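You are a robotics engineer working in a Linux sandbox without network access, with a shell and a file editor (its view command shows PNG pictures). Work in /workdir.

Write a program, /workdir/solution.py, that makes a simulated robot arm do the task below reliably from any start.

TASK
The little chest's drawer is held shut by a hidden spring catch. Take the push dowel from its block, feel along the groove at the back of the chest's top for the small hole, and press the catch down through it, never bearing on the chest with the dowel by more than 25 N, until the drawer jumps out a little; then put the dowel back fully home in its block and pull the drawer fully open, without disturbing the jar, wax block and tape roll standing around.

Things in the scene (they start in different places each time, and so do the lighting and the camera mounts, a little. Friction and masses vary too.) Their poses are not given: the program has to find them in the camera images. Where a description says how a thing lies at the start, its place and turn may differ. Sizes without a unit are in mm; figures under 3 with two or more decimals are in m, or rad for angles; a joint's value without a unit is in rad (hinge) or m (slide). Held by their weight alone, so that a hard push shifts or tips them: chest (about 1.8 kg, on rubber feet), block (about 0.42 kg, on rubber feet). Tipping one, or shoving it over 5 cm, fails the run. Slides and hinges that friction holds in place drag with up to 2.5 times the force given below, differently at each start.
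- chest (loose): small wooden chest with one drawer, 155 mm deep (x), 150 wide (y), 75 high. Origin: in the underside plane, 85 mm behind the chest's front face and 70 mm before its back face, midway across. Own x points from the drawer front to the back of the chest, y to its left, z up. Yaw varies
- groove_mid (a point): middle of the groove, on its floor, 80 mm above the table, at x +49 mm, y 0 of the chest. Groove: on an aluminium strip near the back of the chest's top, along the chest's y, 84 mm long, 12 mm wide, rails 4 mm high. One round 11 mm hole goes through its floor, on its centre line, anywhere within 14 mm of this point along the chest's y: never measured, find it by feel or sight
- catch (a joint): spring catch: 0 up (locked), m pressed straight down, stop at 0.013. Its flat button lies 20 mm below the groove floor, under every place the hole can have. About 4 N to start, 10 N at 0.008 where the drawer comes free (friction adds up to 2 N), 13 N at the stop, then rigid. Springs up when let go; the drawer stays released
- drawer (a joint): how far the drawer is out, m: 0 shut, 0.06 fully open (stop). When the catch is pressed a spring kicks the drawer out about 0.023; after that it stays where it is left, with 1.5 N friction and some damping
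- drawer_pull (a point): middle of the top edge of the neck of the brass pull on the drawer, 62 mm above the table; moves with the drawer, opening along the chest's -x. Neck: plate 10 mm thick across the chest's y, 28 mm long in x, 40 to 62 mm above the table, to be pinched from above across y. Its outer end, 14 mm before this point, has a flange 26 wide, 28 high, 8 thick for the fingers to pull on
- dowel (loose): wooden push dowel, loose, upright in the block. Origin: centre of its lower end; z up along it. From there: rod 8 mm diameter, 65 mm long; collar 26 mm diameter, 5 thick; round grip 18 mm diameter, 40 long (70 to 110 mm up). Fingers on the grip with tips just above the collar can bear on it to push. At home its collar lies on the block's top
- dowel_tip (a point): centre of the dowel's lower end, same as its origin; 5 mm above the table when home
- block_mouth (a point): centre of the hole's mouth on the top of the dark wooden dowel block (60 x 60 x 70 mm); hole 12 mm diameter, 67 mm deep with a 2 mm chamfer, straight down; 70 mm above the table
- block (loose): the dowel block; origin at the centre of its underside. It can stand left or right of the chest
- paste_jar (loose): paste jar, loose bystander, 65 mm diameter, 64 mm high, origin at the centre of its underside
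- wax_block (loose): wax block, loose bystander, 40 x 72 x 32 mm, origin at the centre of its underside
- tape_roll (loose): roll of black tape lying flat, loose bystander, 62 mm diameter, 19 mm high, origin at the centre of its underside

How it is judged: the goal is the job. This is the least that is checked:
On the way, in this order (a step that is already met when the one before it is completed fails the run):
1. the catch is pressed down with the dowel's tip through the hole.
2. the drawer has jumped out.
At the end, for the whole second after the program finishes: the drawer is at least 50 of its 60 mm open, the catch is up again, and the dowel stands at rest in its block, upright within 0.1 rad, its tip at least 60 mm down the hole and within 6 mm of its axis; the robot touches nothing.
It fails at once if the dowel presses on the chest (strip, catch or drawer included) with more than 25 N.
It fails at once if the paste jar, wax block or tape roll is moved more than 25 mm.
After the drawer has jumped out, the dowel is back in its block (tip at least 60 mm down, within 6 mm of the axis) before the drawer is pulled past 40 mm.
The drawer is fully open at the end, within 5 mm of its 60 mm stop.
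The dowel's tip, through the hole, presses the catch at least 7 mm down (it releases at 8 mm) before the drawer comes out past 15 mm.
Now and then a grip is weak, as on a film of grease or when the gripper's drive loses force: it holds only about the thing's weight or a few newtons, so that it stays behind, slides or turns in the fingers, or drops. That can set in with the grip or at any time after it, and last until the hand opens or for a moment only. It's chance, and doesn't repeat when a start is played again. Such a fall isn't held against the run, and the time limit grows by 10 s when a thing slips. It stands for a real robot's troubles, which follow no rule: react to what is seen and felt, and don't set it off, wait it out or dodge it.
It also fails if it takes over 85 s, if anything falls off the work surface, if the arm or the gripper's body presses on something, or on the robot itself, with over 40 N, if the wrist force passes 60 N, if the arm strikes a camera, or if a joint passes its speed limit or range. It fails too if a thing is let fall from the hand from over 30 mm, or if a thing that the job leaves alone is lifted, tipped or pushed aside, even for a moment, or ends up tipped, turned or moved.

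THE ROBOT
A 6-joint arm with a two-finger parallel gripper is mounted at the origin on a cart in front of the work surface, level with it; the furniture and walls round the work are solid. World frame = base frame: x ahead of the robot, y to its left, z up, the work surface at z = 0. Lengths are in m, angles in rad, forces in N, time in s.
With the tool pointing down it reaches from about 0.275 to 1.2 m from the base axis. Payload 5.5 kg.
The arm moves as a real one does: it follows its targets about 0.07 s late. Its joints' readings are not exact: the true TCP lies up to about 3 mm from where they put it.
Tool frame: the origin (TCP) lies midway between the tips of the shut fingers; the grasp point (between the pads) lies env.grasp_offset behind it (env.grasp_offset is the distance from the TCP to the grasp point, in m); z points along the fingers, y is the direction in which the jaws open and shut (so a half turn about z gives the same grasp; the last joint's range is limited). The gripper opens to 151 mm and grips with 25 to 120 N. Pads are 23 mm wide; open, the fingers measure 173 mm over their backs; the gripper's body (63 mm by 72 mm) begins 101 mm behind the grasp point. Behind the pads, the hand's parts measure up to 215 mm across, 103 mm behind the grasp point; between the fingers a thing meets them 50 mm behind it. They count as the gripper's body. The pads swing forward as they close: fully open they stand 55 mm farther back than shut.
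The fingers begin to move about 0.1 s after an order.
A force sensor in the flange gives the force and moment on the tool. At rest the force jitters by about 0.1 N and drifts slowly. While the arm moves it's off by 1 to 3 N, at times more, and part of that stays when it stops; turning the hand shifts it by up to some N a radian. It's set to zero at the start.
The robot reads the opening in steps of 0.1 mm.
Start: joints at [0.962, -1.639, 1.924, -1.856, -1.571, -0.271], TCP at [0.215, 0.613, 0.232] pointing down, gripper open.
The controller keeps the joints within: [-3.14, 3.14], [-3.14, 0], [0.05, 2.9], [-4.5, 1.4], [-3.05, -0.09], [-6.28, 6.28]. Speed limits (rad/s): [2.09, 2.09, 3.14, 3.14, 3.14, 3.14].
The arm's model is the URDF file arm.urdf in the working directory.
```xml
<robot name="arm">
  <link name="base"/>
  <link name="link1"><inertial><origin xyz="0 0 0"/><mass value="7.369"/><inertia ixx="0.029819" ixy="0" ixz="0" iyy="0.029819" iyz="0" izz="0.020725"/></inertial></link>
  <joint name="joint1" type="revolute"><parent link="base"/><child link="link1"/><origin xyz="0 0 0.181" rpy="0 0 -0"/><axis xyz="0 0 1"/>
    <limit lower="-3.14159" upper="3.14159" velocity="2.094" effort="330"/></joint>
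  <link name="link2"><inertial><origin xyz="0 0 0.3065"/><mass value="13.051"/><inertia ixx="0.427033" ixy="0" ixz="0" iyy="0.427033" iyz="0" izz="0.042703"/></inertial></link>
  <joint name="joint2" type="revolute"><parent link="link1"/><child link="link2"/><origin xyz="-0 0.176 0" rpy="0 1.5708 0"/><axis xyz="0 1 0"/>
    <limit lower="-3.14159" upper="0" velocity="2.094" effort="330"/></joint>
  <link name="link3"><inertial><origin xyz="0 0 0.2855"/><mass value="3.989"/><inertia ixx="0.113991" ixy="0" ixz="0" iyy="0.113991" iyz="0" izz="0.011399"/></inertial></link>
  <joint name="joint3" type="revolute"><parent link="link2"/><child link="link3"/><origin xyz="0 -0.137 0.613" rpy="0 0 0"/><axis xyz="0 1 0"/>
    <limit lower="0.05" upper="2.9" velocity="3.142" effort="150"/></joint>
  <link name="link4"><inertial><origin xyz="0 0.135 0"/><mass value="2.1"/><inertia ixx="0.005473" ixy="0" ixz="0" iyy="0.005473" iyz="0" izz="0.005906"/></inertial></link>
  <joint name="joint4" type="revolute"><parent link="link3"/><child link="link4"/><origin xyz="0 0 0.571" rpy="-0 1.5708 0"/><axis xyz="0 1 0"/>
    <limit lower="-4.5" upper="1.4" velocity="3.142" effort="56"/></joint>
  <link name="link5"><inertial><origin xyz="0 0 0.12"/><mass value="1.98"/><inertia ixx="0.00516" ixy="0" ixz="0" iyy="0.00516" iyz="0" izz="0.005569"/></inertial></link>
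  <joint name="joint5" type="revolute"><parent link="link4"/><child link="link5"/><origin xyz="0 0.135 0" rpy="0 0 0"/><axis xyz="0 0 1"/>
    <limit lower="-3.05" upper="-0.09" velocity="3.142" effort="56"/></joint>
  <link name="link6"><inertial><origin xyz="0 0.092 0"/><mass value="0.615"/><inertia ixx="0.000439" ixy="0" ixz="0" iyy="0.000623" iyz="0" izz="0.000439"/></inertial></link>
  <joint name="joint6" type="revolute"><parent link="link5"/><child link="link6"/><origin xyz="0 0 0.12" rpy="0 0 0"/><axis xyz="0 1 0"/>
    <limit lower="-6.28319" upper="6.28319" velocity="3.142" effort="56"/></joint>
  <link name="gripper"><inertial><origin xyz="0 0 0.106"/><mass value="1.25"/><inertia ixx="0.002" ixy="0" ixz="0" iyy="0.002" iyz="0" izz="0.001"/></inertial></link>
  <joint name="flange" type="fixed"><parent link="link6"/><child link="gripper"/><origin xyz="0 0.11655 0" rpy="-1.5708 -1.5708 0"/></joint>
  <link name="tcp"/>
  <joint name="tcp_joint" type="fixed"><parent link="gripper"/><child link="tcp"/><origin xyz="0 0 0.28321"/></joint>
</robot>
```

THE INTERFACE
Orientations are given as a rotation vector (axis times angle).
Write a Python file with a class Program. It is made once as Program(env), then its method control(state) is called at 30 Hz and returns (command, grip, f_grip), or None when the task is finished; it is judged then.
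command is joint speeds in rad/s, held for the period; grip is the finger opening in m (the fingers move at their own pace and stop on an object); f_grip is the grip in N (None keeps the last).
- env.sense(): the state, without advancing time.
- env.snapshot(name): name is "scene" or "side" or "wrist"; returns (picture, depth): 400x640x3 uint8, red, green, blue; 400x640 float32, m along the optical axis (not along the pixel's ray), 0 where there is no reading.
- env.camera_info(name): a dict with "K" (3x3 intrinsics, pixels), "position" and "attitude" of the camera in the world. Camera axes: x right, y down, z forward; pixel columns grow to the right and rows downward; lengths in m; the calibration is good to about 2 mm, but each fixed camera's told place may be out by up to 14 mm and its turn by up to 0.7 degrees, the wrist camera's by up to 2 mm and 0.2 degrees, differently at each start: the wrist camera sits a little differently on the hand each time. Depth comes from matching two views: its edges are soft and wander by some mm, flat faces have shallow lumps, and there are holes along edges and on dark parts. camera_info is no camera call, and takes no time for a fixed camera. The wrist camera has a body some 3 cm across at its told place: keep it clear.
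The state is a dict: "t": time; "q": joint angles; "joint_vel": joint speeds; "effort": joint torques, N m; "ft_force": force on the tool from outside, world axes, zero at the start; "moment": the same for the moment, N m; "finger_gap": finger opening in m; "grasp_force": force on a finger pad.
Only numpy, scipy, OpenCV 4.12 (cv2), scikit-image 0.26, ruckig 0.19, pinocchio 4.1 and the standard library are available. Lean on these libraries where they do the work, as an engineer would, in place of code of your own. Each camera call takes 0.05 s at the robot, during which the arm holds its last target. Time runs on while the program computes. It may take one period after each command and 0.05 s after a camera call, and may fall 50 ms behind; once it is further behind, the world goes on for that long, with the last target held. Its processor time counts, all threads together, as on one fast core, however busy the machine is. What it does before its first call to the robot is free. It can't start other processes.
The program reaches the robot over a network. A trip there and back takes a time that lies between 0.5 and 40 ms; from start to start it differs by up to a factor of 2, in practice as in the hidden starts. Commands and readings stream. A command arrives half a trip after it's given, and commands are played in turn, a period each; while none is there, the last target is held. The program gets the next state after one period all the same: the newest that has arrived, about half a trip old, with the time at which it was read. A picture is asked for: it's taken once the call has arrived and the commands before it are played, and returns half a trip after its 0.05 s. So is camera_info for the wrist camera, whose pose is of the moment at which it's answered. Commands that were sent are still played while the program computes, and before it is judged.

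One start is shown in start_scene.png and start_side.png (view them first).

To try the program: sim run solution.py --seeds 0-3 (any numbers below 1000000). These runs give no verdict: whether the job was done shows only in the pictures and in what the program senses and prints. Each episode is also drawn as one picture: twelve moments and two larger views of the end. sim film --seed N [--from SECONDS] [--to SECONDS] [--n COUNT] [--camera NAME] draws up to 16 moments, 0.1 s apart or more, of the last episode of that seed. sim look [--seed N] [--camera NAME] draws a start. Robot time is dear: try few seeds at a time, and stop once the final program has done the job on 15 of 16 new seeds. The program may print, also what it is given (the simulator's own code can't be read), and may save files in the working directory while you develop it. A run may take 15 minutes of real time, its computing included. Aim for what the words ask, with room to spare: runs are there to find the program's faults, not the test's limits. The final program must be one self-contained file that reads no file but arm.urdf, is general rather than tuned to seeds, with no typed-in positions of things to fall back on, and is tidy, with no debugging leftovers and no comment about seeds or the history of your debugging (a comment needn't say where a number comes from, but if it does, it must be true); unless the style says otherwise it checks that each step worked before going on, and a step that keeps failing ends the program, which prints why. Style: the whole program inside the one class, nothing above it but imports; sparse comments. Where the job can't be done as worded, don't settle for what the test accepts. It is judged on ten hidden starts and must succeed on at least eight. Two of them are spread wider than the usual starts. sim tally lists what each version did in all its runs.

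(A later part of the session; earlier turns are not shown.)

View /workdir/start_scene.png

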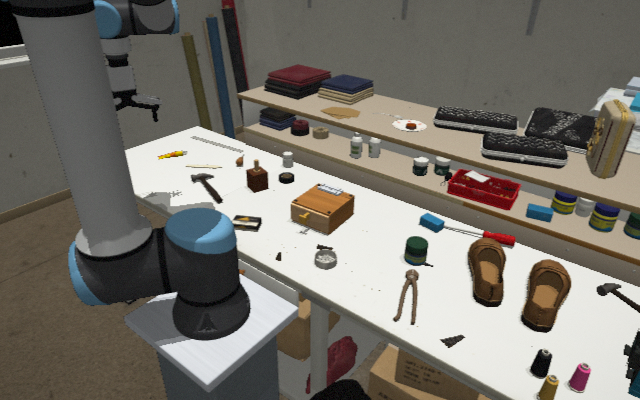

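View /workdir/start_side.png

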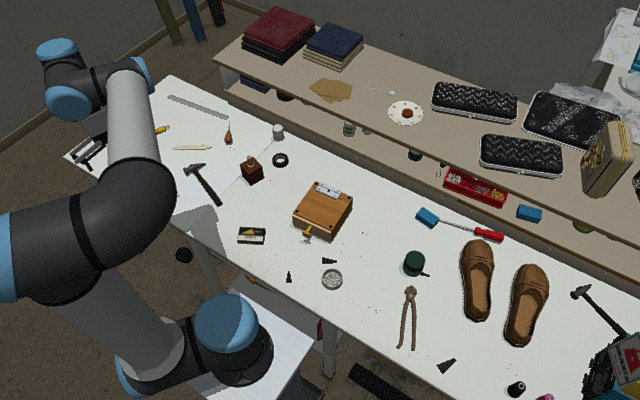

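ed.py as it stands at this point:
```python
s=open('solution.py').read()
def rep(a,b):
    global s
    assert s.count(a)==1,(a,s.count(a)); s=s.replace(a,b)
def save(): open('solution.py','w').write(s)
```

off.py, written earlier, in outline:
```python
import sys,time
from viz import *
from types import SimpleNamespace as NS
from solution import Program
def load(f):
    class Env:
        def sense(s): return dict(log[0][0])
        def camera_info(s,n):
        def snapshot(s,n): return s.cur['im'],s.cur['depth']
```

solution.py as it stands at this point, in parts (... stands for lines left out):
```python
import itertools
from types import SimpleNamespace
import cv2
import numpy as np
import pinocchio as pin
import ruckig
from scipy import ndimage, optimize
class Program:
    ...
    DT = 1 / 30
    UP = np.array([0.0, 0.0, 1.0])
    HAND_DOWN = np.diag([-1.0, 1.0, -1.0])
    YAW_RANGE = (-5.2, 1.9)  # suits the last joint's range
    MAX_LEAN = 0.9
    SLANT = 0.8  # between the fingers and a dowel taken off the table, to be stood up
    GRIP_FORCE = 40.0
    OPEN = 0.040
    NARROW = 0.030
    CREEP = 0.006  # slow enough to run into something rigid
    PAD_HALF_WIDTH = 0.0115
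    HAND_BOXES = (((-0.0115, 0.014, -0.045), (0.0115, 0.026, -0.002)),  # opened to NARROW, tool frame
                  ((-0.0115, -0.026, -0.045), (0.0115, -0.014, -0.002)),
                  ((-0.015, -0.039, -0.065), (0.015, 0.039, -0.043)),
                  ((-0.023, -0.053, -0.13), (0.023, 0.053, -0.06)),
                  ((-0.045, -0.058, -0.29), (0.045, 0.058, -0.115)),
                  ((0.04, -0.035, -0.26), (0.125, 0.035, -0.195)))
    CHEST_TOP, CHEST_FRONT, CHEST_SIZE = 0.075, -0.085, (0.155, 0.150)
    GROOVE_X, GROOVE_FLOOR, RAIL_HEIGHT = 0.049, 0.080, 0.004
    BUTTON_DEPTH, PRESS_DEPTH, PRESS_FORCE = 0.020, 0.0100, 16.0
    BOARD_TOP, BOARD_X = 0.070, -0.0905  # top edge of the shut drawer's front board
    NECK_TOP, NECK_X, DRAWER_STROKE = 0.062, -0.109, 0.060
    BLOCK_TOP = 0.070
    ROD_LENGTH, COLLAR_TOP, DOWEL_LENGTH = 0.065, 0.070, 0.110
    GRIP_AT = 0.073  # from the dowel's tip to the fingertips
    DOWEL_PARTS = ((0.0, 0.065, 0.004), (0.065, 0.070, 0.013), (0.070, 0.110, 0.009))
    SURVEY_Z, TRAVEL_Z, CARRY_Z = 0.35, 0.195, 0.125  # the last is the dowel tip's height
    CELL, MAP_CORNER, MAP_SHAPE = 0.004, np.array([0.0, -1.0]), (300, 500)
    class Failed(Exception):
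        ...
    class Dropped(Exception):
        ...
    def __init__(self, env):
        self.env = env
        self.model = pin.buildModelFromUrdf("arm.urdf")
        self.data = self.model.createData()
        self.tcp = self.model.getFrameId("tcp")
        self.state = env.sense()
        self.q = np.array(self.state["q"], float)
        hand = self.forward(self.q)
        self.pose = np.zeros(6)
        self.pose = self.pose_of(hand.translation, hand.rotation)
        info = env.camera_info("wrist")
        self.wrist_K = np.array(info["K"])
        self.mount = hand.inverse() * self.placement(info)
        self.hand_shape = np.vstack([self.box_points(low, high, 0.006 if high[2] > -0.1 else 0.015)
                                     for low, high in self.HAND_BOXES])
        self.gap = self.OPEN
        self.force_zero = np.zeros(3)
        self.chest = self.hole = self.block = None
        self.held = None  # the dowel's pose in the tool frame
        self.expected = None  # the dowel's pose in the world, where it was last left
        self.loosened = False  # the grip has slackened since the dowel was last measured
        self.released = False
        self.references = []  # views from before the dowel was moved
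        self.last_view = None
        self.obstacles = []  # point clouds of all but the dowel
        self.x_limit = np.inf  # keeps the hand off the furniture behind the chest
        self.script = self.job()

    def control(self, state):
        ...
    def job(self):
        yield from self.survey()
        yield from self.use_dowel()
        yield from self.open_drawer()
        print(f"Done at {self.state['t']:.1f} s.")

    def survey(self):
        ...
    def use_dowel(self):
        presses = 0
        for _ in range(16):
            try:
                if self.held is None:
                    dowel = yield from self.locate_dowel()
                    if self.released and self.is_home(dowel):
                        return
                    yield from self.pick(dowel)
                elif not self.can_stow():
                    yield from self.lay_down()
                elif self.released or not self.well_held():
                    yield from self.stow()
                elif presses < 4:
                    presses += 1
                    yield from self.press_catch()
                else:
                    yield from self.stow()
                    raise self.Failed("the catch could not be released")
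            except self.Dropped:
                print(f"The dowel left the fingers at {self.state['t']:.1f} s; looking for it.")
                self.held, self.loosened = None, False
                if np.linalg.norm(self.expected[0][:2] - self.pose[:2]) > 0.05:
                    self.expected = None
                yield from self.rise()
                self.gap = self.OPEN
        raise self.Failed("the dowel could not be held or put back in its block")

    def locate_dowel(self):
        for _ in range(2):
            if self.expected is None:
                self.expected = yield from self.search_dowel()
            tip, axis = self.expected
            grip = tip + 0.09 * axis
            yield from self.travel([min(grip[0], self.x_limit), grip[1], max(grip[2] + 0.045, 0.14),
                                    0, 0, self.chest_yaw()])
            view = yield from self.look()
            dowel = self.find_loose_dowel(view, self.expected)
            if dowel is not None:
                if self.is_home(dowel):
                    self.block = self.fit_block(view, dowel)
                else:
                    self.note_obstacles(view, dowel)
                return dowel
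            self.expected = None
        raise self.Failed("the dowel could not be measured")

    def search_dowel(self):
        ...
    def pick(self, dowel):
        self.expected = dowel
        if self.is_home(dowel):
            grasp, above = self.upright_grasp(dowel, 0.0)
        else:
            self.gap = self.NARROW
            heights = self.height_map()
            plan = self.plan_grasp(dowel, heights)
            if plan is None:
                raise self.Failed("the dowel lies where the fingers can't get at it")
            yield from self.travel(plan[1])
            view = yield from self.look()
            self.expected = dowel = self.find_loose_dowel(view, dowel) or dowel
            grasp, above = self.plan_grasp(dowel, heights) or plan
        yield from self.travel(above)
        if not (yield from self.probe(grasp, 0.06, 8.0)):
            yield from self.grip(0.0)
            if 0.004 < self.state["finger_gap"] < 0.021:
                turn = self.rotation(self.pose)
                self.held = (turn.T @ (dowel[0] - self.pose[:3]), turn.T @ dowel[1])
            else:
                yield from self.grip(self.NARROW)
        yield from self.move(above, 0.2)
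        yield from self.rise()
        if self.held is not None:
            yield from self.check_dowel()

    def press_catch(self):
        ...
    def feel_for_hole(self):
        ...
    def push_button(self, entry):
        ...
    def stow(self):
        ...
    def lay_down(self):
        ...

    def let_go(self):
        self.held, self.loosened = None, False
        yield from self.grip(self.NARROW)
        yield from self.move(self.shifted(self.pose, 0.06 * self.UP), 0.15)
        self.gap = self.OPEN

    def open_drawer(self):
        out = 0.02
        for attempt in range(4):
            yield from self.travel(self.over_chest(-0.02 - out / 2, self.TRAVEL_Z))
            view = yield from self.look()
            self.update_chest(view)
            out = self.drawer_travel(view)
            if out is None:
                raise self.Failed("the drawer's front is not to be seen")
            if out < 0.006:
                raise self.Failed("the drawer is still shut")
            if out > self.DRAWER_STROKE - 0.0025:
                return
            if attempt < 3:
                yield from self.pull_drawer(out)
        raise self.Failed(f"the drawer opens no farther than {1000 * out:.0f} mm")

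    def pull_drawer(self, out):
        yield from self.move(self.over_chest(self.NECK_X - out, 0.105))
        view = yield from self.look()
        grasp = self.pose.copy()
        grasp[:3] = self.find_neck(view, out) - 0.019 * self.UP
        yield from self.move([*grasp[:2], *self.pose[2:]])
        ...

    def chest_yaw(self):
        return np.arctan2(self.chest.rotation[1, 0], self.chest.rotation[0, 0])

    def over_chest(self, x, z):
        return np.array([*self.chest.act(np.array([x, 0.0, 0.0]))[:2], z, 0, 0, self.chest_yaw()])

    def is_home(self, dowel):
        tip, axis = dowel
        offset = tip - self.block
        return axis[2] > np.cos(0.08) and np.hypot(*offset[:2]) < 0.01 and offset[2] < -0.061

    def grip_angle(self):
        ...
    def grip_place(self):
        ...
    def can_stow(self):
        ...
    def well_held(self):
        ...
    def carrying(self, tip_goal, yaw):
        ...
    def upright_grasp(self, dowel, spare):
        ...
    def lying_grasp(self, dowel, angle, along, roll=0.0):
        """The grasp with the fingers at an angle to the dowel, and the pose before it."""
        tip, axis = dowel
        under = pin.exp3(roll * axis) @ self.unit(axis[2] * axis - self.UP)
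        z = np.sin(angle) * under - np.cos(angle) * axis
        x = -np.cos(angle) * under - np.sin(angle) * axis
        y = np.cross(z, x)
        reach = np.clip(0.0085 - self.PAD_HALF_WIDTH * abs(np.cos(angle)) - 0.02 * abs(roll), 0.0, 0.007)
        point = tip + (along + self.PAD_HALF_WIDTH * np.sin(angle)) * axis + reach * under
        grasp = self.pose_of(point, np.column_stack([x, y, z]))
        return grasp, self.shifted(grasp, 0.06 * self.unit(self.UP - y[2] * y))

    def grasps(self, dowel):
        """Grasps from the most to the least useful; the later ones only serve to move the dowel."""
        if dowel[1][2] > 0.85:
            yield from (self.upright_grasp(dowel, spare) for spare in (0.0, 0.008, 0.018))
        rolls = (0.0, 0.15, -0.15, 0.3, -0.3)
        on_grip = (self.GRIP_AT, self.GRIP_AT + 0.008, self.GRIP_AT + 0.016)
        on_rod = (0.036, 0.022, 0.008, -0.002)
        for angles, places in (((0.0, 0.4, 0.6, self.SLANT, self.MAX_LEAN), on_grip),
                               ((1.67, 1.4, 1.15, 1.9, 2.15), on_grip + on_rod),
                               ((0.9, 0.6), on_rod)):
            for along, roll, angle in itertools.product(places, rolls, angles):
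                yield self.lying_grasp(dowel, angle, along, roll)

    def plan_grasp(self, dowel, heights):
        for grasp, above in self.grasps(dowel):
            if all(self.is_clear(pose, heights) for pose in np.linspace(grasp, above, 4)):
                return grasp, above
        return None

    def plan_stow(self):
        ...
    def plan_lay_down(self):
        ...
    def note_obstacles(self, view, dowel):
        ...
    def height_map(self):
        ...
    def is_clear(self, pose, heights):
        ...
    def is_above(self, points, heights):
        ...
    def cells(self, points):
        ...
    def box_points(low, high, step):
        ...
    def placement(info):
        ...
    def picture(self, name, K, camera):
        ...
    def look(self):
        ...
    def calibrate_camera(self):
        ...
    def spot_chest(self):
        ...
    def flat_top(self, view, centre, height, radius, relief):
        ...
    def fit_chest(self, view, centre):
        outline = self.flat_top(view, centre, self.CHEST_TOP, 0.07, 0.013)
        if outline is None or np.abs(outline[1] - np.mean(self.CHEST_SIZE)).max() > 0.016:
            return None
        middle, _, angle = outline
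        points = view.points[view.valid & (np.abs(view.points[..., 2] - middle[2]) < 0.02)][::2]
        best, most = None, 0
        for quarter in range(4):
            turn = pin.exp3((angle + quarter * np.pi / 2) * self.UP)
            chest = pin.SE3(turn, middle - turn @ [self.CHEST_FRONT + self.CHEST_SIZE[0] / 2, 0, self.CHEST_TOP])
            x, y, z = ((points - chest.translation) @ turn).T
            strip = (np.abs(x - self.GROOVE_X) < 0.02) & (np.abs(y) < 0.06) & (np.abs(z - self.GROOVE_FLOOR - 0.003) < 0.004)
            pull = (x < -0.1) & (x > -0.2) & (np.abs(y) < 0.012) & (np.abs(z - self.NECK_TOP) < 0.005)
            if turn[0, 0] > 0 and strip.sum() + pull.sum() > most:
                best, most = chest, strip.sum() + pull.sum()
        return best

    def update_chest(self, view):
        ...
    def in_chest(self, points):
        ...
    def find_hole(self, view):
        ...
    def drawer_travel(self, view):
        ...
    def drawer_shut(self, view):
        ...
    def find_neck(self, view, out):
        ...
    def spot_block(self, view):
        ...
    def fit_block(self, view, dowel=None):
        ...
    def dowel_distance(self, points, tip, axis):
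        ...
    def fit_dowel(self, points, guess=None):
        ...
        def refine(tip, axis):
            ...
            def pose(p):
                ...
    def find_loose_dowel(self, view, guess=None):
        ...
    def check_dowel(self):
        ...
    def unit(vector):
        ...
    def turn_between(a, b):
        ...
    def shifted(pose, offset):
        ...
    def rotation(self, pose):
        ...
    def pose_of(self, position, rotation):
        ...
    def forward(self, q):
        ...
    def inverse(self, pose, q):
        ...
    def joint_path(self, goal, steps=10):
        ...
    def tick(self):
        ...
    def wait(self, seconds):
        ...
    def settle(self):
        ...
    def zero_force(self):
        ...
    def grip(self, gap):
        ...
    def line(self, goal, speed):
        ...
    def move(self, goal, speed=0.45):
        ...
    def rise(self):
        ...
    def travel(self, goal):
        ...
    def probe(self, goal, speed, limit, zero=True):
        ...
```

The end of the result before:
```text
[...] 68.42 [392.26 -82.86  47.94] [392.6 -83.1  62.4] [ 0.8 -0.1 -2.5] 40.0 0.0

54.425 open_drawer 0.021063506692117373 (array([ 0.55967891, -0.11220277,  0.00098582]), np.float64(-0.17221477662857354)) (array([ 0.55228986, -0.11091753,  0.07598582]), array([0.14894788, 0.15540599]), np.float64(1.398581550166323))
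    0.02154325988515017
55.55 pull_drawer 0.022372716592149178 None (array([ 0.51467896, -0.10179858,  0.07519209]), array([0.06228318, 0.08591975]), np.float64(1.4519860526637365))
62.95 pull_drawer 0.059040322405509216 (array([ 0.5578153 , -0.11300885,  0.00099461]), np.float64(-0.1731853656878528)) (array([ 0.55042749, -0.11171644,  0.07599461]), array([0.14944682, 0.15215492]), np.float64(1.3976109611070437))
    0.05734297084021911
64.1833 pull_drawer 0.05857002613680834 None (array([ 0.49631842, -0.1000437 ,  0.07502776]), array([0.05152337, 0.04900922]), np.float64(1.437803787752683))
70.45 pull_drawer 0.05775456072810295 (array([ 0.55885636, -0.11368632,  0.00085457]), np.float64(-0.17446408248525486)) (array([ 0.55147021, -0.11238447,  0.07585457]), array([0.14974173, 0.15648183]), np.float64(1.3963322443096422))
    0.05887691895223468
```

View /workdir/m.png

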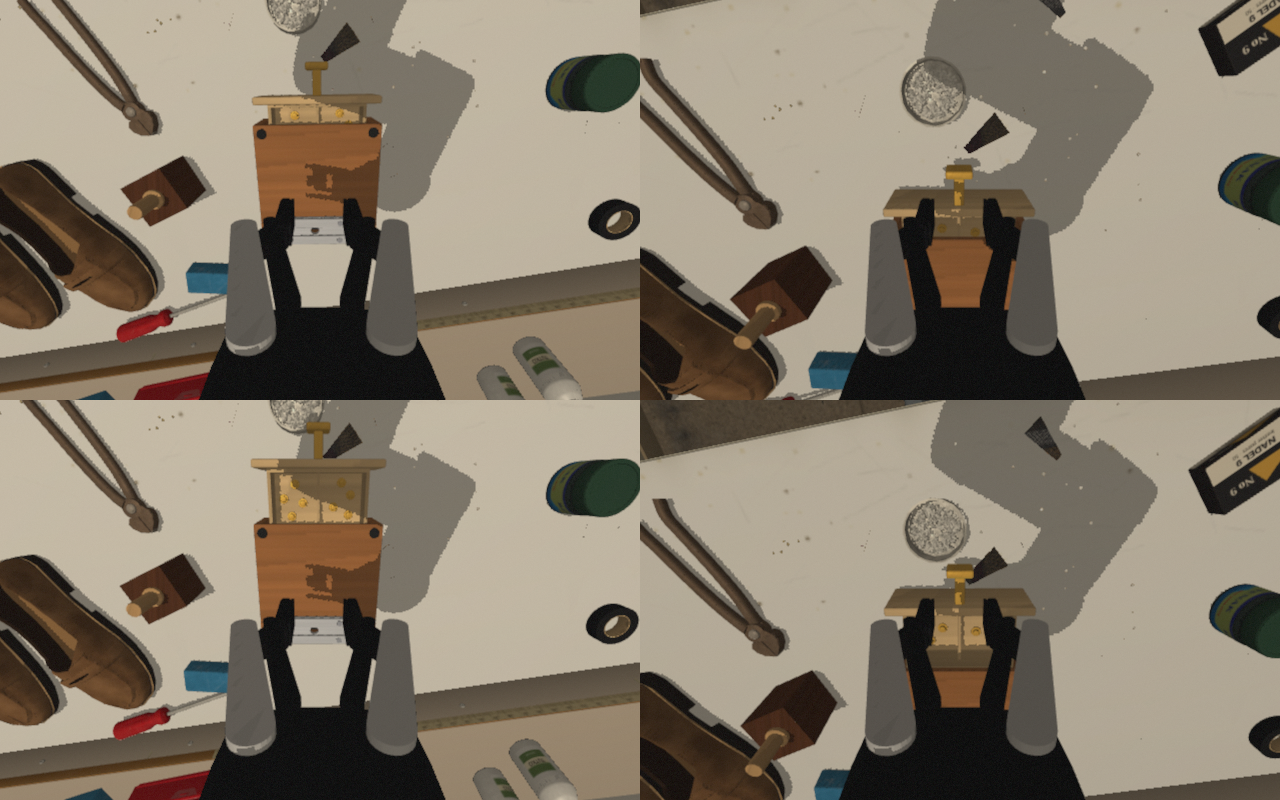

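```bash
cd /workdir; python - <<'E'
import ed
from ed import *
rep("        middle, _, angle = outline\n","        middle, sides, angle = outline\n")
rep("""            chest = pin.SE3(turn, middle - turn @ [self.CHEST_FRONT + self.CHEST_SIZE[0] / 2, 0, self.CHEST_TOP])
""","""            chest = pin.SE3(turn, middle - turn @ [self.CHEST_FRONT + sides[quarter % 2] / 2, 0, self.CHEST_TOP])
""")
rep("""        point = tip + (along + self.PAD_HALF_WIDTH * np.sin(angle)) * axis + reach * under
""","""        along += self.PAD_HALF_WIDTH * np.sin(angle) + 0.024 * max(0.0, -np.cos(angle))  # pads off the collar
        point = tip + along * axis + reach * under
""")
rep("on_rod = (0.036, 0.022, 0.008, -0.002)","on_rod = (0.02, 0.008, -0.002)")
rep("""            if all(self.is_clear(pose""","""            if any(np.abs((grasp - failed) * [25, 25, 25, 1, 1, 1]).max() < 0.1 for failed in self.failed_grasps):
                continue
            if all(self.is_clear(pose""")
rep("""        yield from self.move(above, 0.2)
        yield from self.rise()
        if self.held is not None:
""","""        yield from self.move(above, 0.2)
        yield from self.rise()
        if self.held is None:
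            self.failed_grasps.append(grasp)
        else:
""")
rep("""        self.released = False
""","""        self.failed_grasps = []
        self.released = False
""")
rep("""                if np.linalg.norm(self.expected[0][:2] - self.pose[:2]) > 0.05:
""","""                if np.linalg.norm(self.grip_middle(self.expected)[:2] - self.pose[:2]) > 0.05:
""")
rep("""            tip, axis = self.expected
            grip = tip + 0.09 * axis
""","""            grip = self.grip_middle(self.expected)
""")
rep("""    def is_home(self, dowel):""","""    def grip_middle(self, dowel):
        return dowel[0] + (self.COLLAR_TOP + self.DOWEL_LENGTH) / 2 * dowel[1]

    def is_home(self, dowel):""")
ed.save()
E
python - <<'E'
from off import *
import os
for f in sorted(glob.glob('data/r*.pk'))[::2]:
    P,w,view=load(f); o=[]
    for r in w:
        if r['chest'] is None or r['phase'] not in ('','open_drawer','pull_drawer'): continue
        P.chest=pin.SE3(r['chest']); v=view(r); c=P.fit_chest(v,P.chest.translation)
        if c is not None:
            P.chest=c; d=P.drawer_travel(v); o.append(None if d is None else round(float(d)*1e3,1))
    print(f,P.centre.round(3),(P.centre-P.chest.translation[:2]).round(3),round(float(P.x_limit),3),o)
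E
cat solution.py
```

```text
data/r214942027.pk [ 0.626 -0.07 ] [-0.025  0.014] 0.716 [-0.9, 21.5, 59.2]
data/r215117315.pk [0.65  0.022] [-0.005 -0.008] 0.73 [-0.8, 20.6, 56.2, 58.2]
data/r215122899.pk [0.574 0.106] [-0.016  0.001] 0.718 [-1.3, 21.3, 54.9, 58.7]
data/r215282762.pk [0.55 0.13] [-0.01   0.012] 0.72 [-0.6, 22.5, 59.5]
data/r215344141.pk [0.526 0.034] [-0.003 -0.024] 0.718 [-0.7, 21.4, 58.8]
data/r215383340.pk [0.538 0.09 ] [-0.015  0.017] 0.718 [-0.7, 21.5, 58.5]
data/r215449894.pk [0.574 0.05 ] [-0.025  0.012] 0.713 [-1.2, 21.9, 58.7]
data/r215728857.pk [0.65  0.022] [-0.006 -0.008] 0.73 [-0.8, 21.5, 59.0]
data/r216144412.pk [ 0.59  -0.066] [-0.007  0.007] 0.734 [-1.4, 21.3, 59.0]
data/r216342060.pk [0.55 0.13] [-0.01   0.012] 0.72 [-1.3, 22.6, 59.5]
data/r216442929.pk [0.63  0.002] [0.008 0.015] 0.737 [-1.1]
data/r216782770.pk [0.538 0.09 ] [-0.015  0.017] 0.718 [-0.7, 21.7, 58.4]
data/r216944832.pk [ 0.63  -0.046] [-0.024 -0.003] 0.71 [-0.6, 21.3, 58.9]
import itertools
from types import SimpleNamespace

import cv2
import numpy as np
import pinocchio as pin
import ruckig
from scipy import ndimage, optimize


class Program:
    """Frees the chest's drawer with the dowel, puts the dowel back and opens the drawer.

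    A hand pose is (x, y, z, lean x, lean y, yaw): all angles zero is straight down with the
    wrist camera on the robot's side. A dowel pose is (tip, axis), the axis towards the grip.
    """

    DT = 1 / 30
    UP = np.array([0.0, 0.0, 1.0])
    HAND_DOWN = np.diag([-1.0, 1.0, -1.0])
    YAW_RANGE = (-5.2, 1.9)  # suits the last joint's range
    MAX_LEAN = 0.9
    SLANT = 0.8  # between the fingers and a dowel taken off the table, to be stood up
    GRIP_FORCE = 40.0
    OPEN = 0.040
    NARROW = 0.030
    CREEP = 0.006  # slow enough to run into something rigid
    PAD_HALF_WIDTH = 0.0115
    HAND_BOXES = (((-0.0115, 0.014, -0.045), (0.0115, 0.026, -0.002)),  # opened to NARROW, tool frame
                  ((-0.0115, -0.026, -0.045), (0.0115, -0.014, -0.002)),
                  ((-0.015, -0.039, -0.065), (0.015, 0.039, -0.043)),
                  ((-0.023, -0.053, -0.13), (0.023, 0.053, -0.06)),
                  ((-0.045, -0.058, -0.29), (0.045, 0.058, -0.115)),
                  ((0.04, -0.035, -0.26), (0.125, 0.035, -0.195)))

    CHEST_TOP, CHEST_FRONT, CHEST_SIZE = 0.075, -0.085, (0.155, 0.150)
    GROOVE_X, GROOVE_FLOOR, RAIL_HEIGHT = 0.049, 0.080, 0.004
    BUTTON_DEPTH, PRESS_DEPTH, PRESS_FORCE = 0.020, 0.0100, 16.0
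    BOARD_TOP, BOARD_X = 0.070, -0.0905  # top edge of the shut drawer's front board
    NECK_TOP, NECK_X, DRAWER_STROKE = 0.062, -0.109, 0.060
    BLOCK_TOP = 0.070
    ROD_LENGTH, COLLAR_TOP, DOWEL_LENGTH = 0.065, 0.070, 0.110
    GRIP_AT = 0.073  # from the dowel's tip to the fingertips
    DOWEL_PARTS = ((0.0, 0.065, 0.004), (0.065, 0.070, 0.013), (0.070, 0.110, 0.009))

    SURVEY_Z, TRAVEL_Z, CARRY_Z = 0.35, 0.195, 0.125  # the last is the dowel tip's height
    CELL, MAP_CORNER, MAP_SHAPE = 0.004, np.array([0.0, -1.0]), (300, 500)

    class Failed(Exception):
        """The job can't go on."""

    class Dropped(Exception):
        """The dowel is no longer between the fingers."""

    def __init__(self, env):
        self.env = env
        self.model = pin.buildModelFromUrdf("arm.urdf")
        self.data = self.model.createData()
        self.tcp = self.model.getFrameId("tcp")
        self.state = env.sense()
        self.q = np.array(self.state["q"], float)
        hand = self.forward(self.q)
        self.pose = np.zeros(6)
        self.pose = self.pose_of(hand.translation, hand.rotation)
        info = env.camera_info("wrist")
        self.wrist_K = np.array(info["K"])
        self.mount = hand.inverse() * self.placement(info)
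        self.hand_shape = np.vstack([self.box_points(low, high, 0.006 if high[2] > -0.1 else 0.015)
                                     for low, high in self.HAND_BOXES])
        self.gap = self.OPEN
        self.force_zero = np.zeros(3)
        self.chest = self.hole = self.block = None
        self.held = None  # the dowel's pose in the tool frame
        self.expected = None  # the dowel's pose in the world, where it was last left
        self.loosened = False  # the grip has slackened since the dowel was last measured
        self.failed_grasps = []
        self.released = False
        self.references = []  # views from before the dowel was moved
        self.last_view = None
        self.obstacles = []  # point clouds of all but the dowel
        self.x_limit = np.inf  # keeps the hand off the furniture behind the chest
        self.script = self.job()

    def control(self, state):
        self.state = state
        try:
            next(self.script)
        except StopIteration:
            return None
        except self.Failed as why:
            print(f"Stopped at {state['t']:.1f} s: {why}")
            return None
        speed = (self.inverse(self.pose, self.q) - self.q) / self.DT
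        speed /= max(1.0, np.max(np.abs(speed) / (0.85 * self.model.velocityLimit)))
        self.q = self.q + speed * self.DT
        return speed, self.gap, self.GRIP_FORCE

    # ---- the job

    def job(self):
        yield from self.survey()
        yield from self.use_dowel()
        yield from self.open_drawer()
        print(f"Done at {self.state['t']:.1f} s.")

    def survey(self):
        centre = self.spot_chest()
        for shift in (0.0, 0.25, -0.25):
            yield from self.move([centre[0] - 0.05, centre[1] + shift, self.SURVEY_Z, 0, 0, 0])
            if not self.references:
                yield from self.calibrate_camera()
            view = yield from self.look()
            self.references.append(view)
            if self.chest is None:
                self.chest = self.fit_chest(view, centre)
            if self.block is None:
                self.block = self.spot_block(view)
            if self.chest is not None and self.block is not None:
                break
        else:
            raise self.Failed("the chest or the dowel block was not found")
        yield from self.move(self.over_chest(self.GROOVE_X, self.TRAVEL_Z))
        view = yield from self.look()
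        self.references.append(view)
        self.update_chest(view)
        self.expected = (self.block - self.ROD_LENGTH * self.UP, self.UP)
        self.expected = yield from self.locate_dowel()
        self.references.append(self.last_view)
        for view in self.references:
            self.note_obstacles(view, self.expected)

    def use_dowel(self):
        presses = 0
        for _ in range(16):
            try:
                if self.held is None:
                    dowel = yield from self.locate_dowel()
                    if self.released and self.is_home(dowel):
                        return
                    yield from self.pick(dowel)
                elif not self.can_stow():
                    yield from self.lay_down()
                elif self.released or not self.well_held():
                    yield from self.stow()
                elif presses < 4:
                    presses += 1
                    yield from self.press_catch()
                else:
                    yield from self.stow()
                    raise self.Failed("the catch could not be released")
            except self.Dropped:
                print(f"The dowel left the fingers at {self.state['t']:.1f} s; looking for it.")
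                self.held, self.loosened = None, False
                if np.linalg.norm(self.grip_middle(self.expected)[:2] - self.pose[:2]) > 0.05:
                    self.expected = None
                yield from self.rise()
                self.gap = self.OPEN
        raise self.Failed("the dowel could not be held or put back in its block")

    def locate_dowel(self):
        for _ in range(2):
            if self.expected is None:
                self.expected = yield from self.search_dowel()
            grip = self.grip_middle(self.expected)
            yield from self.travel([min(grip[0], self.x_limit), grip[1], max(grip[2] + 0.045, 0.14),
                                    0, 0, self.chest_yaw()])
            view = yield from self.look()
            dowel = self.find_loose_dowel(view, self.expected)
            if dowel is not None:
                if self.is_home(dowel):
                    self.block = self.fit_block(view, dowel)
                else:
                    self.note_obstacles(view, dowel)
                return dowel
            self.expected = None
        raise self.Failed("the dowel could not be measured")

    def search_dowel(self):
        here = self.pose[:2].copy()
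        chest = self.chest.translation[:2]
        for x, y in (here, self.block[:2], chest, here - [0.15, 0], chest + [0.04, 0.15], chest + [0.04, -0.15]):
            yield from self.travel([min(x, self.x_limit), y, self.SURVEY_Z - 0.07, 0, 0, 0])
            view = yield from self.look()
            dowel = self.find_loose_dowel(view)
            if dowel is not None:
                return dowel
        raise self.Failed("the dowel is nowhere to be seen")

    def pick(self, dowel):
        self.expected = dowel
        if self.is_home(dowel):
            grasp, above = self.upright_grasp(dowel, 0.0)
        else:
            self.gap = self.NARROW
            heights = self.height_map()
            plan = self.plan_grasp(dowel, heights)
            if plan is None:
                raise self.Failed("the dowel lies where the fingers can't get at it")
            yield from self.travel(plan[1])
            view = yield from self.look()
            self.expected = dowel = self.find_loose_dowel(view, dowel) or dowel
            grasp, above = self.plan_grasp(dowel, heights) or plan
        yield from self.travel(above)
        if not (yield from self.probe(grasp, 0.06, 8.0)):
            yield from self.grip(0.0)
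            if 0.004 < self.state["finger_gap"] < 0.021:
                turn = self.rotation(self.pose)
                self.held = (turn.T @ (dowel[0] - self.pose[:3]), turn.T @ dowel[1])
            else:
                yield from self.grip(self.NARROW)
        yield from self.move(above, 0.2)
        yield from self.rise()
        if self.held is None:
            self.failed_grasps.append(grasp)
        else:
            yield from self.check_dowel()

    def press_catch(self):
        yield from self.travel(self.carrying([*self.hole[:2], self.CARRY_Z], self.chest_yaw()))
        view = yield from self.check_dowel()
        self.update_chest(view)
        self.released = not self.drawer_shut(view)
        if self.released or not self.well_held():
            return
        hover = self.pose.copy()
        entry = yield from self.feel_for_hole()
        if entry is not None:
            yield from self.push_button(entry)
        yield from self.move([*self.pose[:2], hover[2], *self.pose[3:]], 0.12)
        view = yield from self.check_dowel()
        self.released = not self.drawer_shut(view)

    def feel_for_hole(self):
        """Taps along the groove, outwards from where the hole was seen, until the tip sinks in."""
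        for offset in 0.002 * np.array([0, 1, -1, 2, -2, 3, -3]):
            entry = self.carrying(self.hole + offset * self.chest.rotation[:, 1], self.chest_yaw())
            above = self.shifted(entry, (self.RAIL_HEIGHT + 0.002) * self.UP)
            if (yield from self.probe(above, 0.06, 4.0)):
                return None
            if not (yield from self.probe(self.shifted(entry, -0.005 * self.UP), self.CREEP, 3.0)):
                return entry
            yield from self.move(above)
        return None

    def push_button(self, entry):
        button = self.shifted(entry, -self.BUTTON_DEPTH * self.UP)
        touched = yield from self.probe(self.shifted(button, -0.016 * self.UP), 0.012, 3.5)
        if not touched or self.pose[2] > button[2] + 0.010:
            return
        button = self.pose.copy()
        for extra in np.arange(0.0, 0.018, 0.0015):
            goal = self.shifted(button, -(self.PRESS_DEPTH + extra) * self.UP)
            stopped = yield from self.probe(goal, 0.005, self.PRESS_FORCE, zero=False)
            yield from self.wait(0.2)
            view = yield from self.look()
            if stopped or not self.drawer_shut(view):
                return

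    def stow(self):
        yaw = self.plan_stow()
        for _ in range(3):
            yield from self.travel(self.carrying([*self.block[:2], self.CARRY_Z], yaw))
            hover = self.pose.copy()
            view = yield from self.check_dowel()
            if not self.can_stow():
                return
            self.block = self.fit_block(view)
            mouth = self.carrying(self.block, yaw)
            yield from self.move(self.shifted(mouth, 0.008 * self.UP), 0.12)
            if not (yield from self.probe(self.shifted(mouth, -0.006 * self.UP), 0.02, 5.0)):
                seat = self.shifted(mouth, -self.ROD_LENGTH * self.UP)
                if not (yield from self.probe(self.shifted(seat, 0.004 * self.UP), 0.06, 8.0, zero=False)):
                    yield from self.probe(self.shifted(seat, -0.003 * self.UP), self.CREEP, 4.0)
                if self.pose[2] < seat[2] + 0.02:
                    yield from self.let_go()
                    self.expected = (self.block - self.ROD_LENGTH * self.UP, self.UP)
                    return
            yield from self.move([*self.pose[:2], hover[2], *self.pose[3:]], 0.12)
        raise self.Failed("the dowel does not go into its block")

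    def lay_down(self):
        """Puts a badly held dowel on a free spot and takes it again with a leaning hand."""
        goal, dowel = self.plan_lay_down()
        yield from self.travel(self.shifted(goal, 0.10 * self.UP))
        yield from self.move(self.shifted(goal, 0.012 * self.UP), 0.15)
        yield from self.probe(goal, 0.015, 3.0)
        yield from self.let_go()
        yield from self.pick(dowel)

    def let_go(self):
        self.held, self.loosened = None, False
        yield from self.grip(self.NARROW)
        yield from self.move(self.shifted(self.pose, 0.06 * self.UP), 0.15)
        self.gap = self.OPEN

    def open_drawer(self):
        out = 0.02
        for attempt in range(4):
            yield from self.travel(self.over_chest(-0.02 - out / 2, self.TRAVEL_Z))
            view = yield from self.look()
            self.update_chest(view)
            out = self.drawer_travel(view)
            if out is None:
                raise self.Failed("the drawer's front is not to be seen")
            if out < 0.006:
                raise self.Failed("the drawer is still shut")
            if out > self.DRAWER_STROKE - 0.0025:
                return
            if attempt < 3:
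                yield from self.pull_drawer(out)
        raise self.Failed(f"the drawer opens no farther than {1000 * out:.0f} mm")

    def pull_drawer(self, out):
        yield from self.move(self.over_chest(self.NECK_X - out, 0.105))
        view = yield from self.look()
        grasp = self.pose.copy()
< truncated lines 330-583 >
...abs(outline[1] - np.mean(self.CHEST_SIZE)).max() > 0.016:
            return None
        middle, sides, angle = outline
        points = view.points[view.valid & (np.abs(view.points[..., 2] - middle[2]) < 0.02)][::2]
        best, most = None, 0
        for quarter in range(4):
            turn = pin.exp3((angle + quarter * np.pi / 2) * self.UP)
            chest = pin.SE3(turn, middle - turn @ [self.CHEST_FRONT + sides[quarter % 2] / 2, 0, self.CHEST_TOP])
            x, y, z = ((points - chest.translation) @ turn).T
            strip = (np.abs(x - self.GROOVE_X) < 0.02) & (np.abs(y) < 0.06) & (np.abs(z - self.GROOVE_FLOOR - 0.003) < 0.004)
            pull = (x < -0.1) & (x > -0.2) & (np.abs(y) < 0.012) & (np.abs(z - self.NECK_TOP) < 0.005)
            if turn[0, 0] > 0 and strip.sum() + pull.sum() > most:
                best, most = chest, strip.sum() + pull.sum()
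        return best

    def update_chest(self, view):
        chest = self.fit_chest(view, self.chest.translation)
        if chest is not None:
            self.chest = chest
        hole = self.find_hole(view)
        if hole is not None:
            self.hole = hole
        elif self.hole is None:
            self.hole = self.chest.act(np.array([self.GROOVE_X, 0.0, self.GROOVE_FLOOR]))

    def in_chest(self, points):
        return np.moveaxis((points - self.chest.translation) @ self.chest.rotation, -1, 0)

    def find_hole(self, view):
        floor = self.chest.translation[2] + self.GROOVE_FLOOR
        reach = (floor - view.camera.translation[2]) / view.rays[..., 2:]
        on_floor = view.camera.translation + reach * view.rays
        x, y, _ = self.in_chest(on_floor)
        groove = (np.abs(x - self.GROOVE_X) < 0.009) & (np.abs(y) < 0.028)
        sunk = groove & (~view.valid | (view.points[..., 2] < floor - 0.002))
        labels, count = ndimage.label(ndimage.binary_opening(sunk, np.ones((3, 3))))
        if count == 0:
            return None
        rim = on_floor[labels == np.bincount(labels[labels > 0]).argmax()]
        diameters = 4 * np.sqrt(np.linalg.eigvalsh(np.cov(rim[:, :2].T)))
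        return rim.mean(axis=0) if np.abs(diameters - 0.011).max() < 0.003 else None

    def drawer_travel(self, view):
        x, y, z = self.in_chest(view.points[view.valid])
        board = x[(x < self.CHEST_FRONT - 0.001) & (x > -0.165) & (np.abs(np.abs(y) - 0.038) < 0.02)
                  & (np.abs(z - self.BOARD_TOP) < 0.002)]
        return self.BOARD_X - np.median(board) if len(board) > 80 else None

    def drawer_shut(self, view):
        out = self.drawer_travel(view)
        return out is not None and out < 0.006

    def find_neck(self, view, out):
        """Middle of the top edge of the pull's neck."""
        seen = self.drawer_travel(view)
        neck_x = self.NECK_X - (out if seen is None else seen)
        x, y, z = self.in_chest(view.points[view.valid])
        neck = (np.abs(x - neck_x) < 0.009) & (np.abs(y) < 0.012) & (np.abs(z - self.NECK_TOP) < 0.003)
        if neck.sum() < 30:
            raise self.Failed("the drawer's pull is not to be seen")
        return self.chest.act(np.array([neck_x, np.mean(y[neck]), np.median(z[neck])]))

    def spot_block(self, view):
        """Rough mouth of the block: a slim knob of the dowel's height with a flat top round it."""
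        z = view.points[..., 2]
        top = view.points[view.valid & (np.abs(z - self.BLOCK_TOP) < 0.007)]
        labels, _ = ndimage.label(view.valid & (z > 0.098) & (z < 0.13))
        best, most = None, 40
        for label, box in enumerate(ndimage.find_objects(labels), 1):
            knob = view.points[box][labels[box] == label]
            if len(knob) < 15 or np.ptp(knob[:, :2], axis=0).max() > 0.04 or knob[:, 2].max() < 0.106:
                continue
            centre = np.median(knob[knob[:, 2] > np.median(knob[:, 2])], axis=0)
            distance = np.linalg.norm(top[:, :2] - centre[:2], axis=1)
            sectors = np.arctan2(*(top[distance < 0.03, :2] - centre[:2]).T) // (np.pi / 4)
            if len(np.unique(sectors)) >= 6 and len(sectors) > most:
                best, most = np.array([*centre[:2], np.median(top[distance < 0.03, 2])]), len(sectors)
        return best

    def fit_block(self, view, dowel=None):
        outline = self.flat_top(view, self.block, self.block[2], 0.028, 0.0028)
        if outline is not None and np.abs(outline[1] - 0.06).max() < 0.004:
            return outline[0]
        return self.block if dowel is None else dowel[0] + self.ROD_LENGTH * dowel[1]

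    def dowel_distance(self, points, tip, axis):
        along = (points - tip) @ axis
        off_axis = np.linalg.norm(points - tip - along[:, None] * axis, axis=1)
        distances = []
        for start, end, radius in self.DOWEL_PARTS:
            a, r = np.maximum(start - along, along - end), off_axis - radius
            distances.append(np.hypot(np.maximum(a, 0), np.maximum(r, 0)) + np.minimum(np.maximum(a, r), 0))
        return np.min(distances, axis=0)

    def fit_dowel(self, points, guess=None):
        """The dowel's pose that best explains the points, and the share of them that it explains."""
        points = points[::1 + len(points) // 600].astype(float)

        def refine(tip, axis):
            sideways = np.linalg.svd(axis[None])[2][1:]

            def pose(p):
                turned = self.unit(axis + p[3:] @ sideways / 0.05)
                return tip + self.COLLAR_TOP * (axis - turned) + p[:3], turned

            fit = optimize.least_squares(lambda p: np.r_[self.dowel_distance(points, *pose(p)), 0.1 * p], np.zeros(5),
                                         loss="cauchy", f_scale=0.001, x_scale=0.001, max_nfev=25, ftol=1e-4)
            return pose(fit.x), np.mean(np.abs(fit.fun[:-5]) < 0.0015)

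        fits = [] if guess is None else [refine(*guess)]
        if not fits or fits[0][1] < 0.85:
            middle = points.mean(axis=0)
            main = np.linalg.svd(points - middle, full_matrices=False)[2][0]
            for axis in (main, -main):
                starts = [(middle - along * axis, axis) for along in np.arange(0.04, 0.105, 0.004)]
                fits.append(refine(*min(starts, key=lambda s: np.abs(self.dowel_distance(points, *s)).mean())))
        return max(fits, key=lambda fit: fit[1])

    def find_loose_dowel(self, view, guess=None):
        """Looks for the dowel above the block and wherever the first views showed empty space."""
        candidate = view.crisp & ~view.hand & (view.points[..., 2] > 0.005) & (view.points[..., 2] < 0.2)
        if guess is not None:
            candidate &= np.linalg.norm(view.points - (guess[0] + 0.06 * guess[1]), axis=-1) < 0.09
        points = view.points[candidate]
        fresh = (np.linalg.norm(points[:, :2] - self.block[:2], axis=1) < 0.025) & (points[:, 2] > self.block[2] + 0.003)
        for reference in self.references:
            local = (points - reference.camera.translation) @ reference.camera.rotation
            pixels = np.rint(local @ self.wrist_K.T[:, 1::-1] / local[:, 2:]).astype(int)
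            inside = np.all((pixels >= 0) & (pixels < reference.depth.shape), axis=1)
            free = cv2.erode(reference.depth, np.ones((5, 5), np.uint8))
            fresh[inside] |= local[inside, 2] < free[tuple(pixels[inside].T)] - 0.006
        candidate[candidate] = fresh
        if self.released:
            x, y, z = self.in_chest(view.points)
            candidate &= ~((x > -0.16) & (x < -0.08) & (np.abs(y) < 0.08) & (z > 0.03) & (z < self.BOARD_TOP + 0.003))
        labels, _ = ndimage.label(cv2.dilate(candidate.astype(np.uint8), np.ones((7, 7), np.uint8)))
        sizes = np.bincount(labels[candidate], minlength=1)
        for label in np.argsort(-sizes)[:5]:
            if sizes[label] < 80:
                break
            points = view.points[candidate & (labels == label)]
            upright = (np.array([*np.median(points[:, :2], axis=0), points[:, 2].max() - self.DOWEL_LENGTH]), self.UP)
            dowel, share = self.fit_dowel(points, guess or upright)
            if share > 0.7 and np.ptp((points - dowel[0]) @ dowel[1]) > 0.03:
                return dowel
        return None

    def check_dowel(self):
        """Measures how the dowel sits in the fingers now."""
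        for _ in range(3):
            view = yield from self.look()
            x, y, z = np.moveaxis(view.local, -1, 0)
            pads = (z < 0.003) & (np.abs(x) < 0.0145) & (np.abs(y) > self.state["finger_gap"] / 2 - 0.001)
            between = (np.abs(y) < 0.014) & (z > -0.04) & (np.hypot(x, z) < 0.115)
            points = view.local[view.crisp & between & ~pads & (view.points[..., 2] > 0.095)]
            if len(points) > 30:
                (tip, axis), share = self.fit_dowel(points, self.held)
                if share > 0.6:
                    self.held = (tip * [1, 0, 1], self.unit(axis * [1, 0, 1]))  # the pads centre it
                    self.loosened = False
                    break
            yield from self.wait(0.1)
        return view

    # ---- moving

    @staticmethod
    def unit(vector):
        return vector / np.linalg.norm(vector)

    @staticmethod
    def turn_between(a, b):
        return pin.Quaternion.FromTwoVectors(np.asarray(a, float), np.asarray(b, float)).toRotationMatrix()

    @staticmethod
    def shifted(pose, offset):
        return pose + np.r_[offset, 0, 0, 0]

    def rotation(self, pose):
        return pin.exp3(np.array([pose[3], pose[4], 0.0])) @ pin.exp3(pose[5] * self.UP) @ self.HAND_DOWN

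    def pose_of(self, position, rotation):
        lean = self.turn_between(-self.UP, rotation[:, 2])
        spin = lean.T @ rotation @ self.HAND_DOWN
        yaws = np.arctan2(spin[1, 0], spin[0, 0]) - np.array([0, 2 * np.pi])
        yaws = yaws[(yaws > self.YAW_RANGE[0]) & (yaws < self.YAW_RANGE[1])]
        return np.r_[position, pin.log3(lean)[:2], yaws[np.abs(yaws - self.pose[5]).argmin()]]

    def forward(self, q):
        pin.framesForwardKinematics(self.model, self.data, q)
        return self.data.oMf[self.tcp].copy()

    def inverse(self, pose, q):
        rotation = self.rotation(pose)
        for _ in range(4):
            hand = self.forward(q)
            error = np.r_[pose[:3] - hand.translation, pin.log3(rotation @ hand.rotation.T)]
            jacobian = pin.computeFrameJacobian(self.model, self.data, q, self.tcp, pin.LOCAL_WORLD_ALIGNED)
            q = q + jacobian.T @ np.linalg.solve(jacobian @ jacobian.T + 1e-6 * np.eye(6), error)
        return q

    def joint_path(self, goal, steps=10):
        path = [self.q]
        for pose in np.linspace(self.pose, goal, steps + 1)[1:]:
            path.append(self.inverse(pose, path[-1]))
        return np.array(path)

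    def tick(self):
        yield
        if self.held is not None:
            self.loosened |= self.state["grasp_force"] < 0.15 * self.GRIP_FORCE
            if self.state["finger_gap"] < 0.003:
                raise self.Dropped

    def wait(self, seconds):
        for _ in range(round(seconds / self.DT)):
            yield from self.tick()

    def settle(self):
        for _ in range(20):
            before = self.state
            yield from self.tick()
            if self.state["t"] > before["t"] and np.abs(self.state["q"] - before["q"]).max() < 6e-5:
                break

    def zero_force(self):
        yield from self.settle()
        self.force_zero = np.array(self.state["ft_force"])

    def grip(self, gap):
        self.gap = gap
        yield from self.wait(0.25)
        gaps = []
        while len(gaps) < 4 or (np.ptp(gaps[-4:]) > 2e-4 and len(gaps) < 60):
            gaps.append(self.state["finger_gap"])
            yield from self.tick()

    def line(self, goal, speed):
        """Poses, one a period, of a smooth straight move within the joints' speed limits."""
        start, goal = self.pose.copy(), np.asarray(goal, float)
        path = self.joint_path(goal)
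        length = np.linalg.norm(goal[:3] - start[:3])
        joint_time = np.max(np.abs(np.diff(path, axis=0)) / self.model.velocityLimit) * (len(path) - 1)
        plan, profile = ruckig.InputParameter(1), ruckig.Trajectory(1)
        plan.current_position, plan.target_position = [0.0], [1.0]
        plan.max_velocity = [1 / max(length / speed, joint_time / 0.7, 0.05)]
        plan.max_acceleration = [1 / max(length / min(1.0, 8 * speed), joint_time / 1.5, 0.01)]
        plan.max_jerk = [8 * plan.max_acceleration[0]]
        ruckig.Ruckig(1).calculate(plan, profile)
        times = np.arange(self.DT, profile.duration + self.DT, self.DT)
        return [start + profile.at_time(min(t, profile.duration))[0][0] * (goal - start) for t in times]

    def move(self, goal, speed=0.45):
        for pose in self.line(goal, speed):
            self.pose = pose
            yield from self.tick()

    def rise(self):
        """Goes straight up until the fingers, and the dowel if they hold it, clear everything."""
        lift = 0.14 - self.pose[2]
        if self.held is not None:
            lift = max(lift, self.CARRY_Z - self.pose[2] - (self.rotation(self.pose) @ self.held[0])[2])
        if lift > 0.003:
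            yield from self.move(self.shifted(self.pose, lift * self.UP), 0.25)

    def travel(self, goal):
        """Moves to goal without passing low over anything; big turns are made higher up."""
        goal = np.asarray(goal, float)
        turning = np.abs(goal[3:] - self.pose[3:]).max() > 0.7
        if turning or np.linalg.norm(goal[:2] - self.pose[:2]) > 0.02:
            height = self.TRAVEL_Z + 0.02 if turning else 0.135
            if self.pose[2] < height:
                yield from self.move([*self.pose[:2], height, *self.pose[3:]])
            if goal[2] < height:
                yield from self.move([*goal[:2], height, *goal[3:]])
        yield from self.move(goal)

    def probe(self, goal, speed, limit, zero=True):
        """Moves towards goal until something resists with the limit force; True if it does."""
        if zero:
            yield from self.zero_force()
        direction = self.unit(goal[:3] - self.pose[:3])
        poses = self.line(goal, speed)
        for pose in poses + [poses[-1]] * 4:
            self.pose = pose
            yield from self.tick()
            force = self.state["ft_force"] - self.force_zero
            if -force @ direction > limit or np.linalg.norm(force) > limit + 6:
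                lead = (self.pose[:3] - self.forward(np.array(self.state["q"])).translation) @ direction
                self.pose = self.shifted(self.pose, -max(lead, 0.0) * direction)
                yield from self.wait(0.1)
                return True
            gripping_again = self.loosened and self.state["grasp_force"] > 0.5 * self.GRIP_FORCE
            if gripping_again and speed > 2 * self.CREEP and np.linalg.norm(goal[:3] - pose[:3]) > 0.001:
                return (yield from self.probe(goal, 2 * self.CREEP, limit, zero=False))
        return False
```

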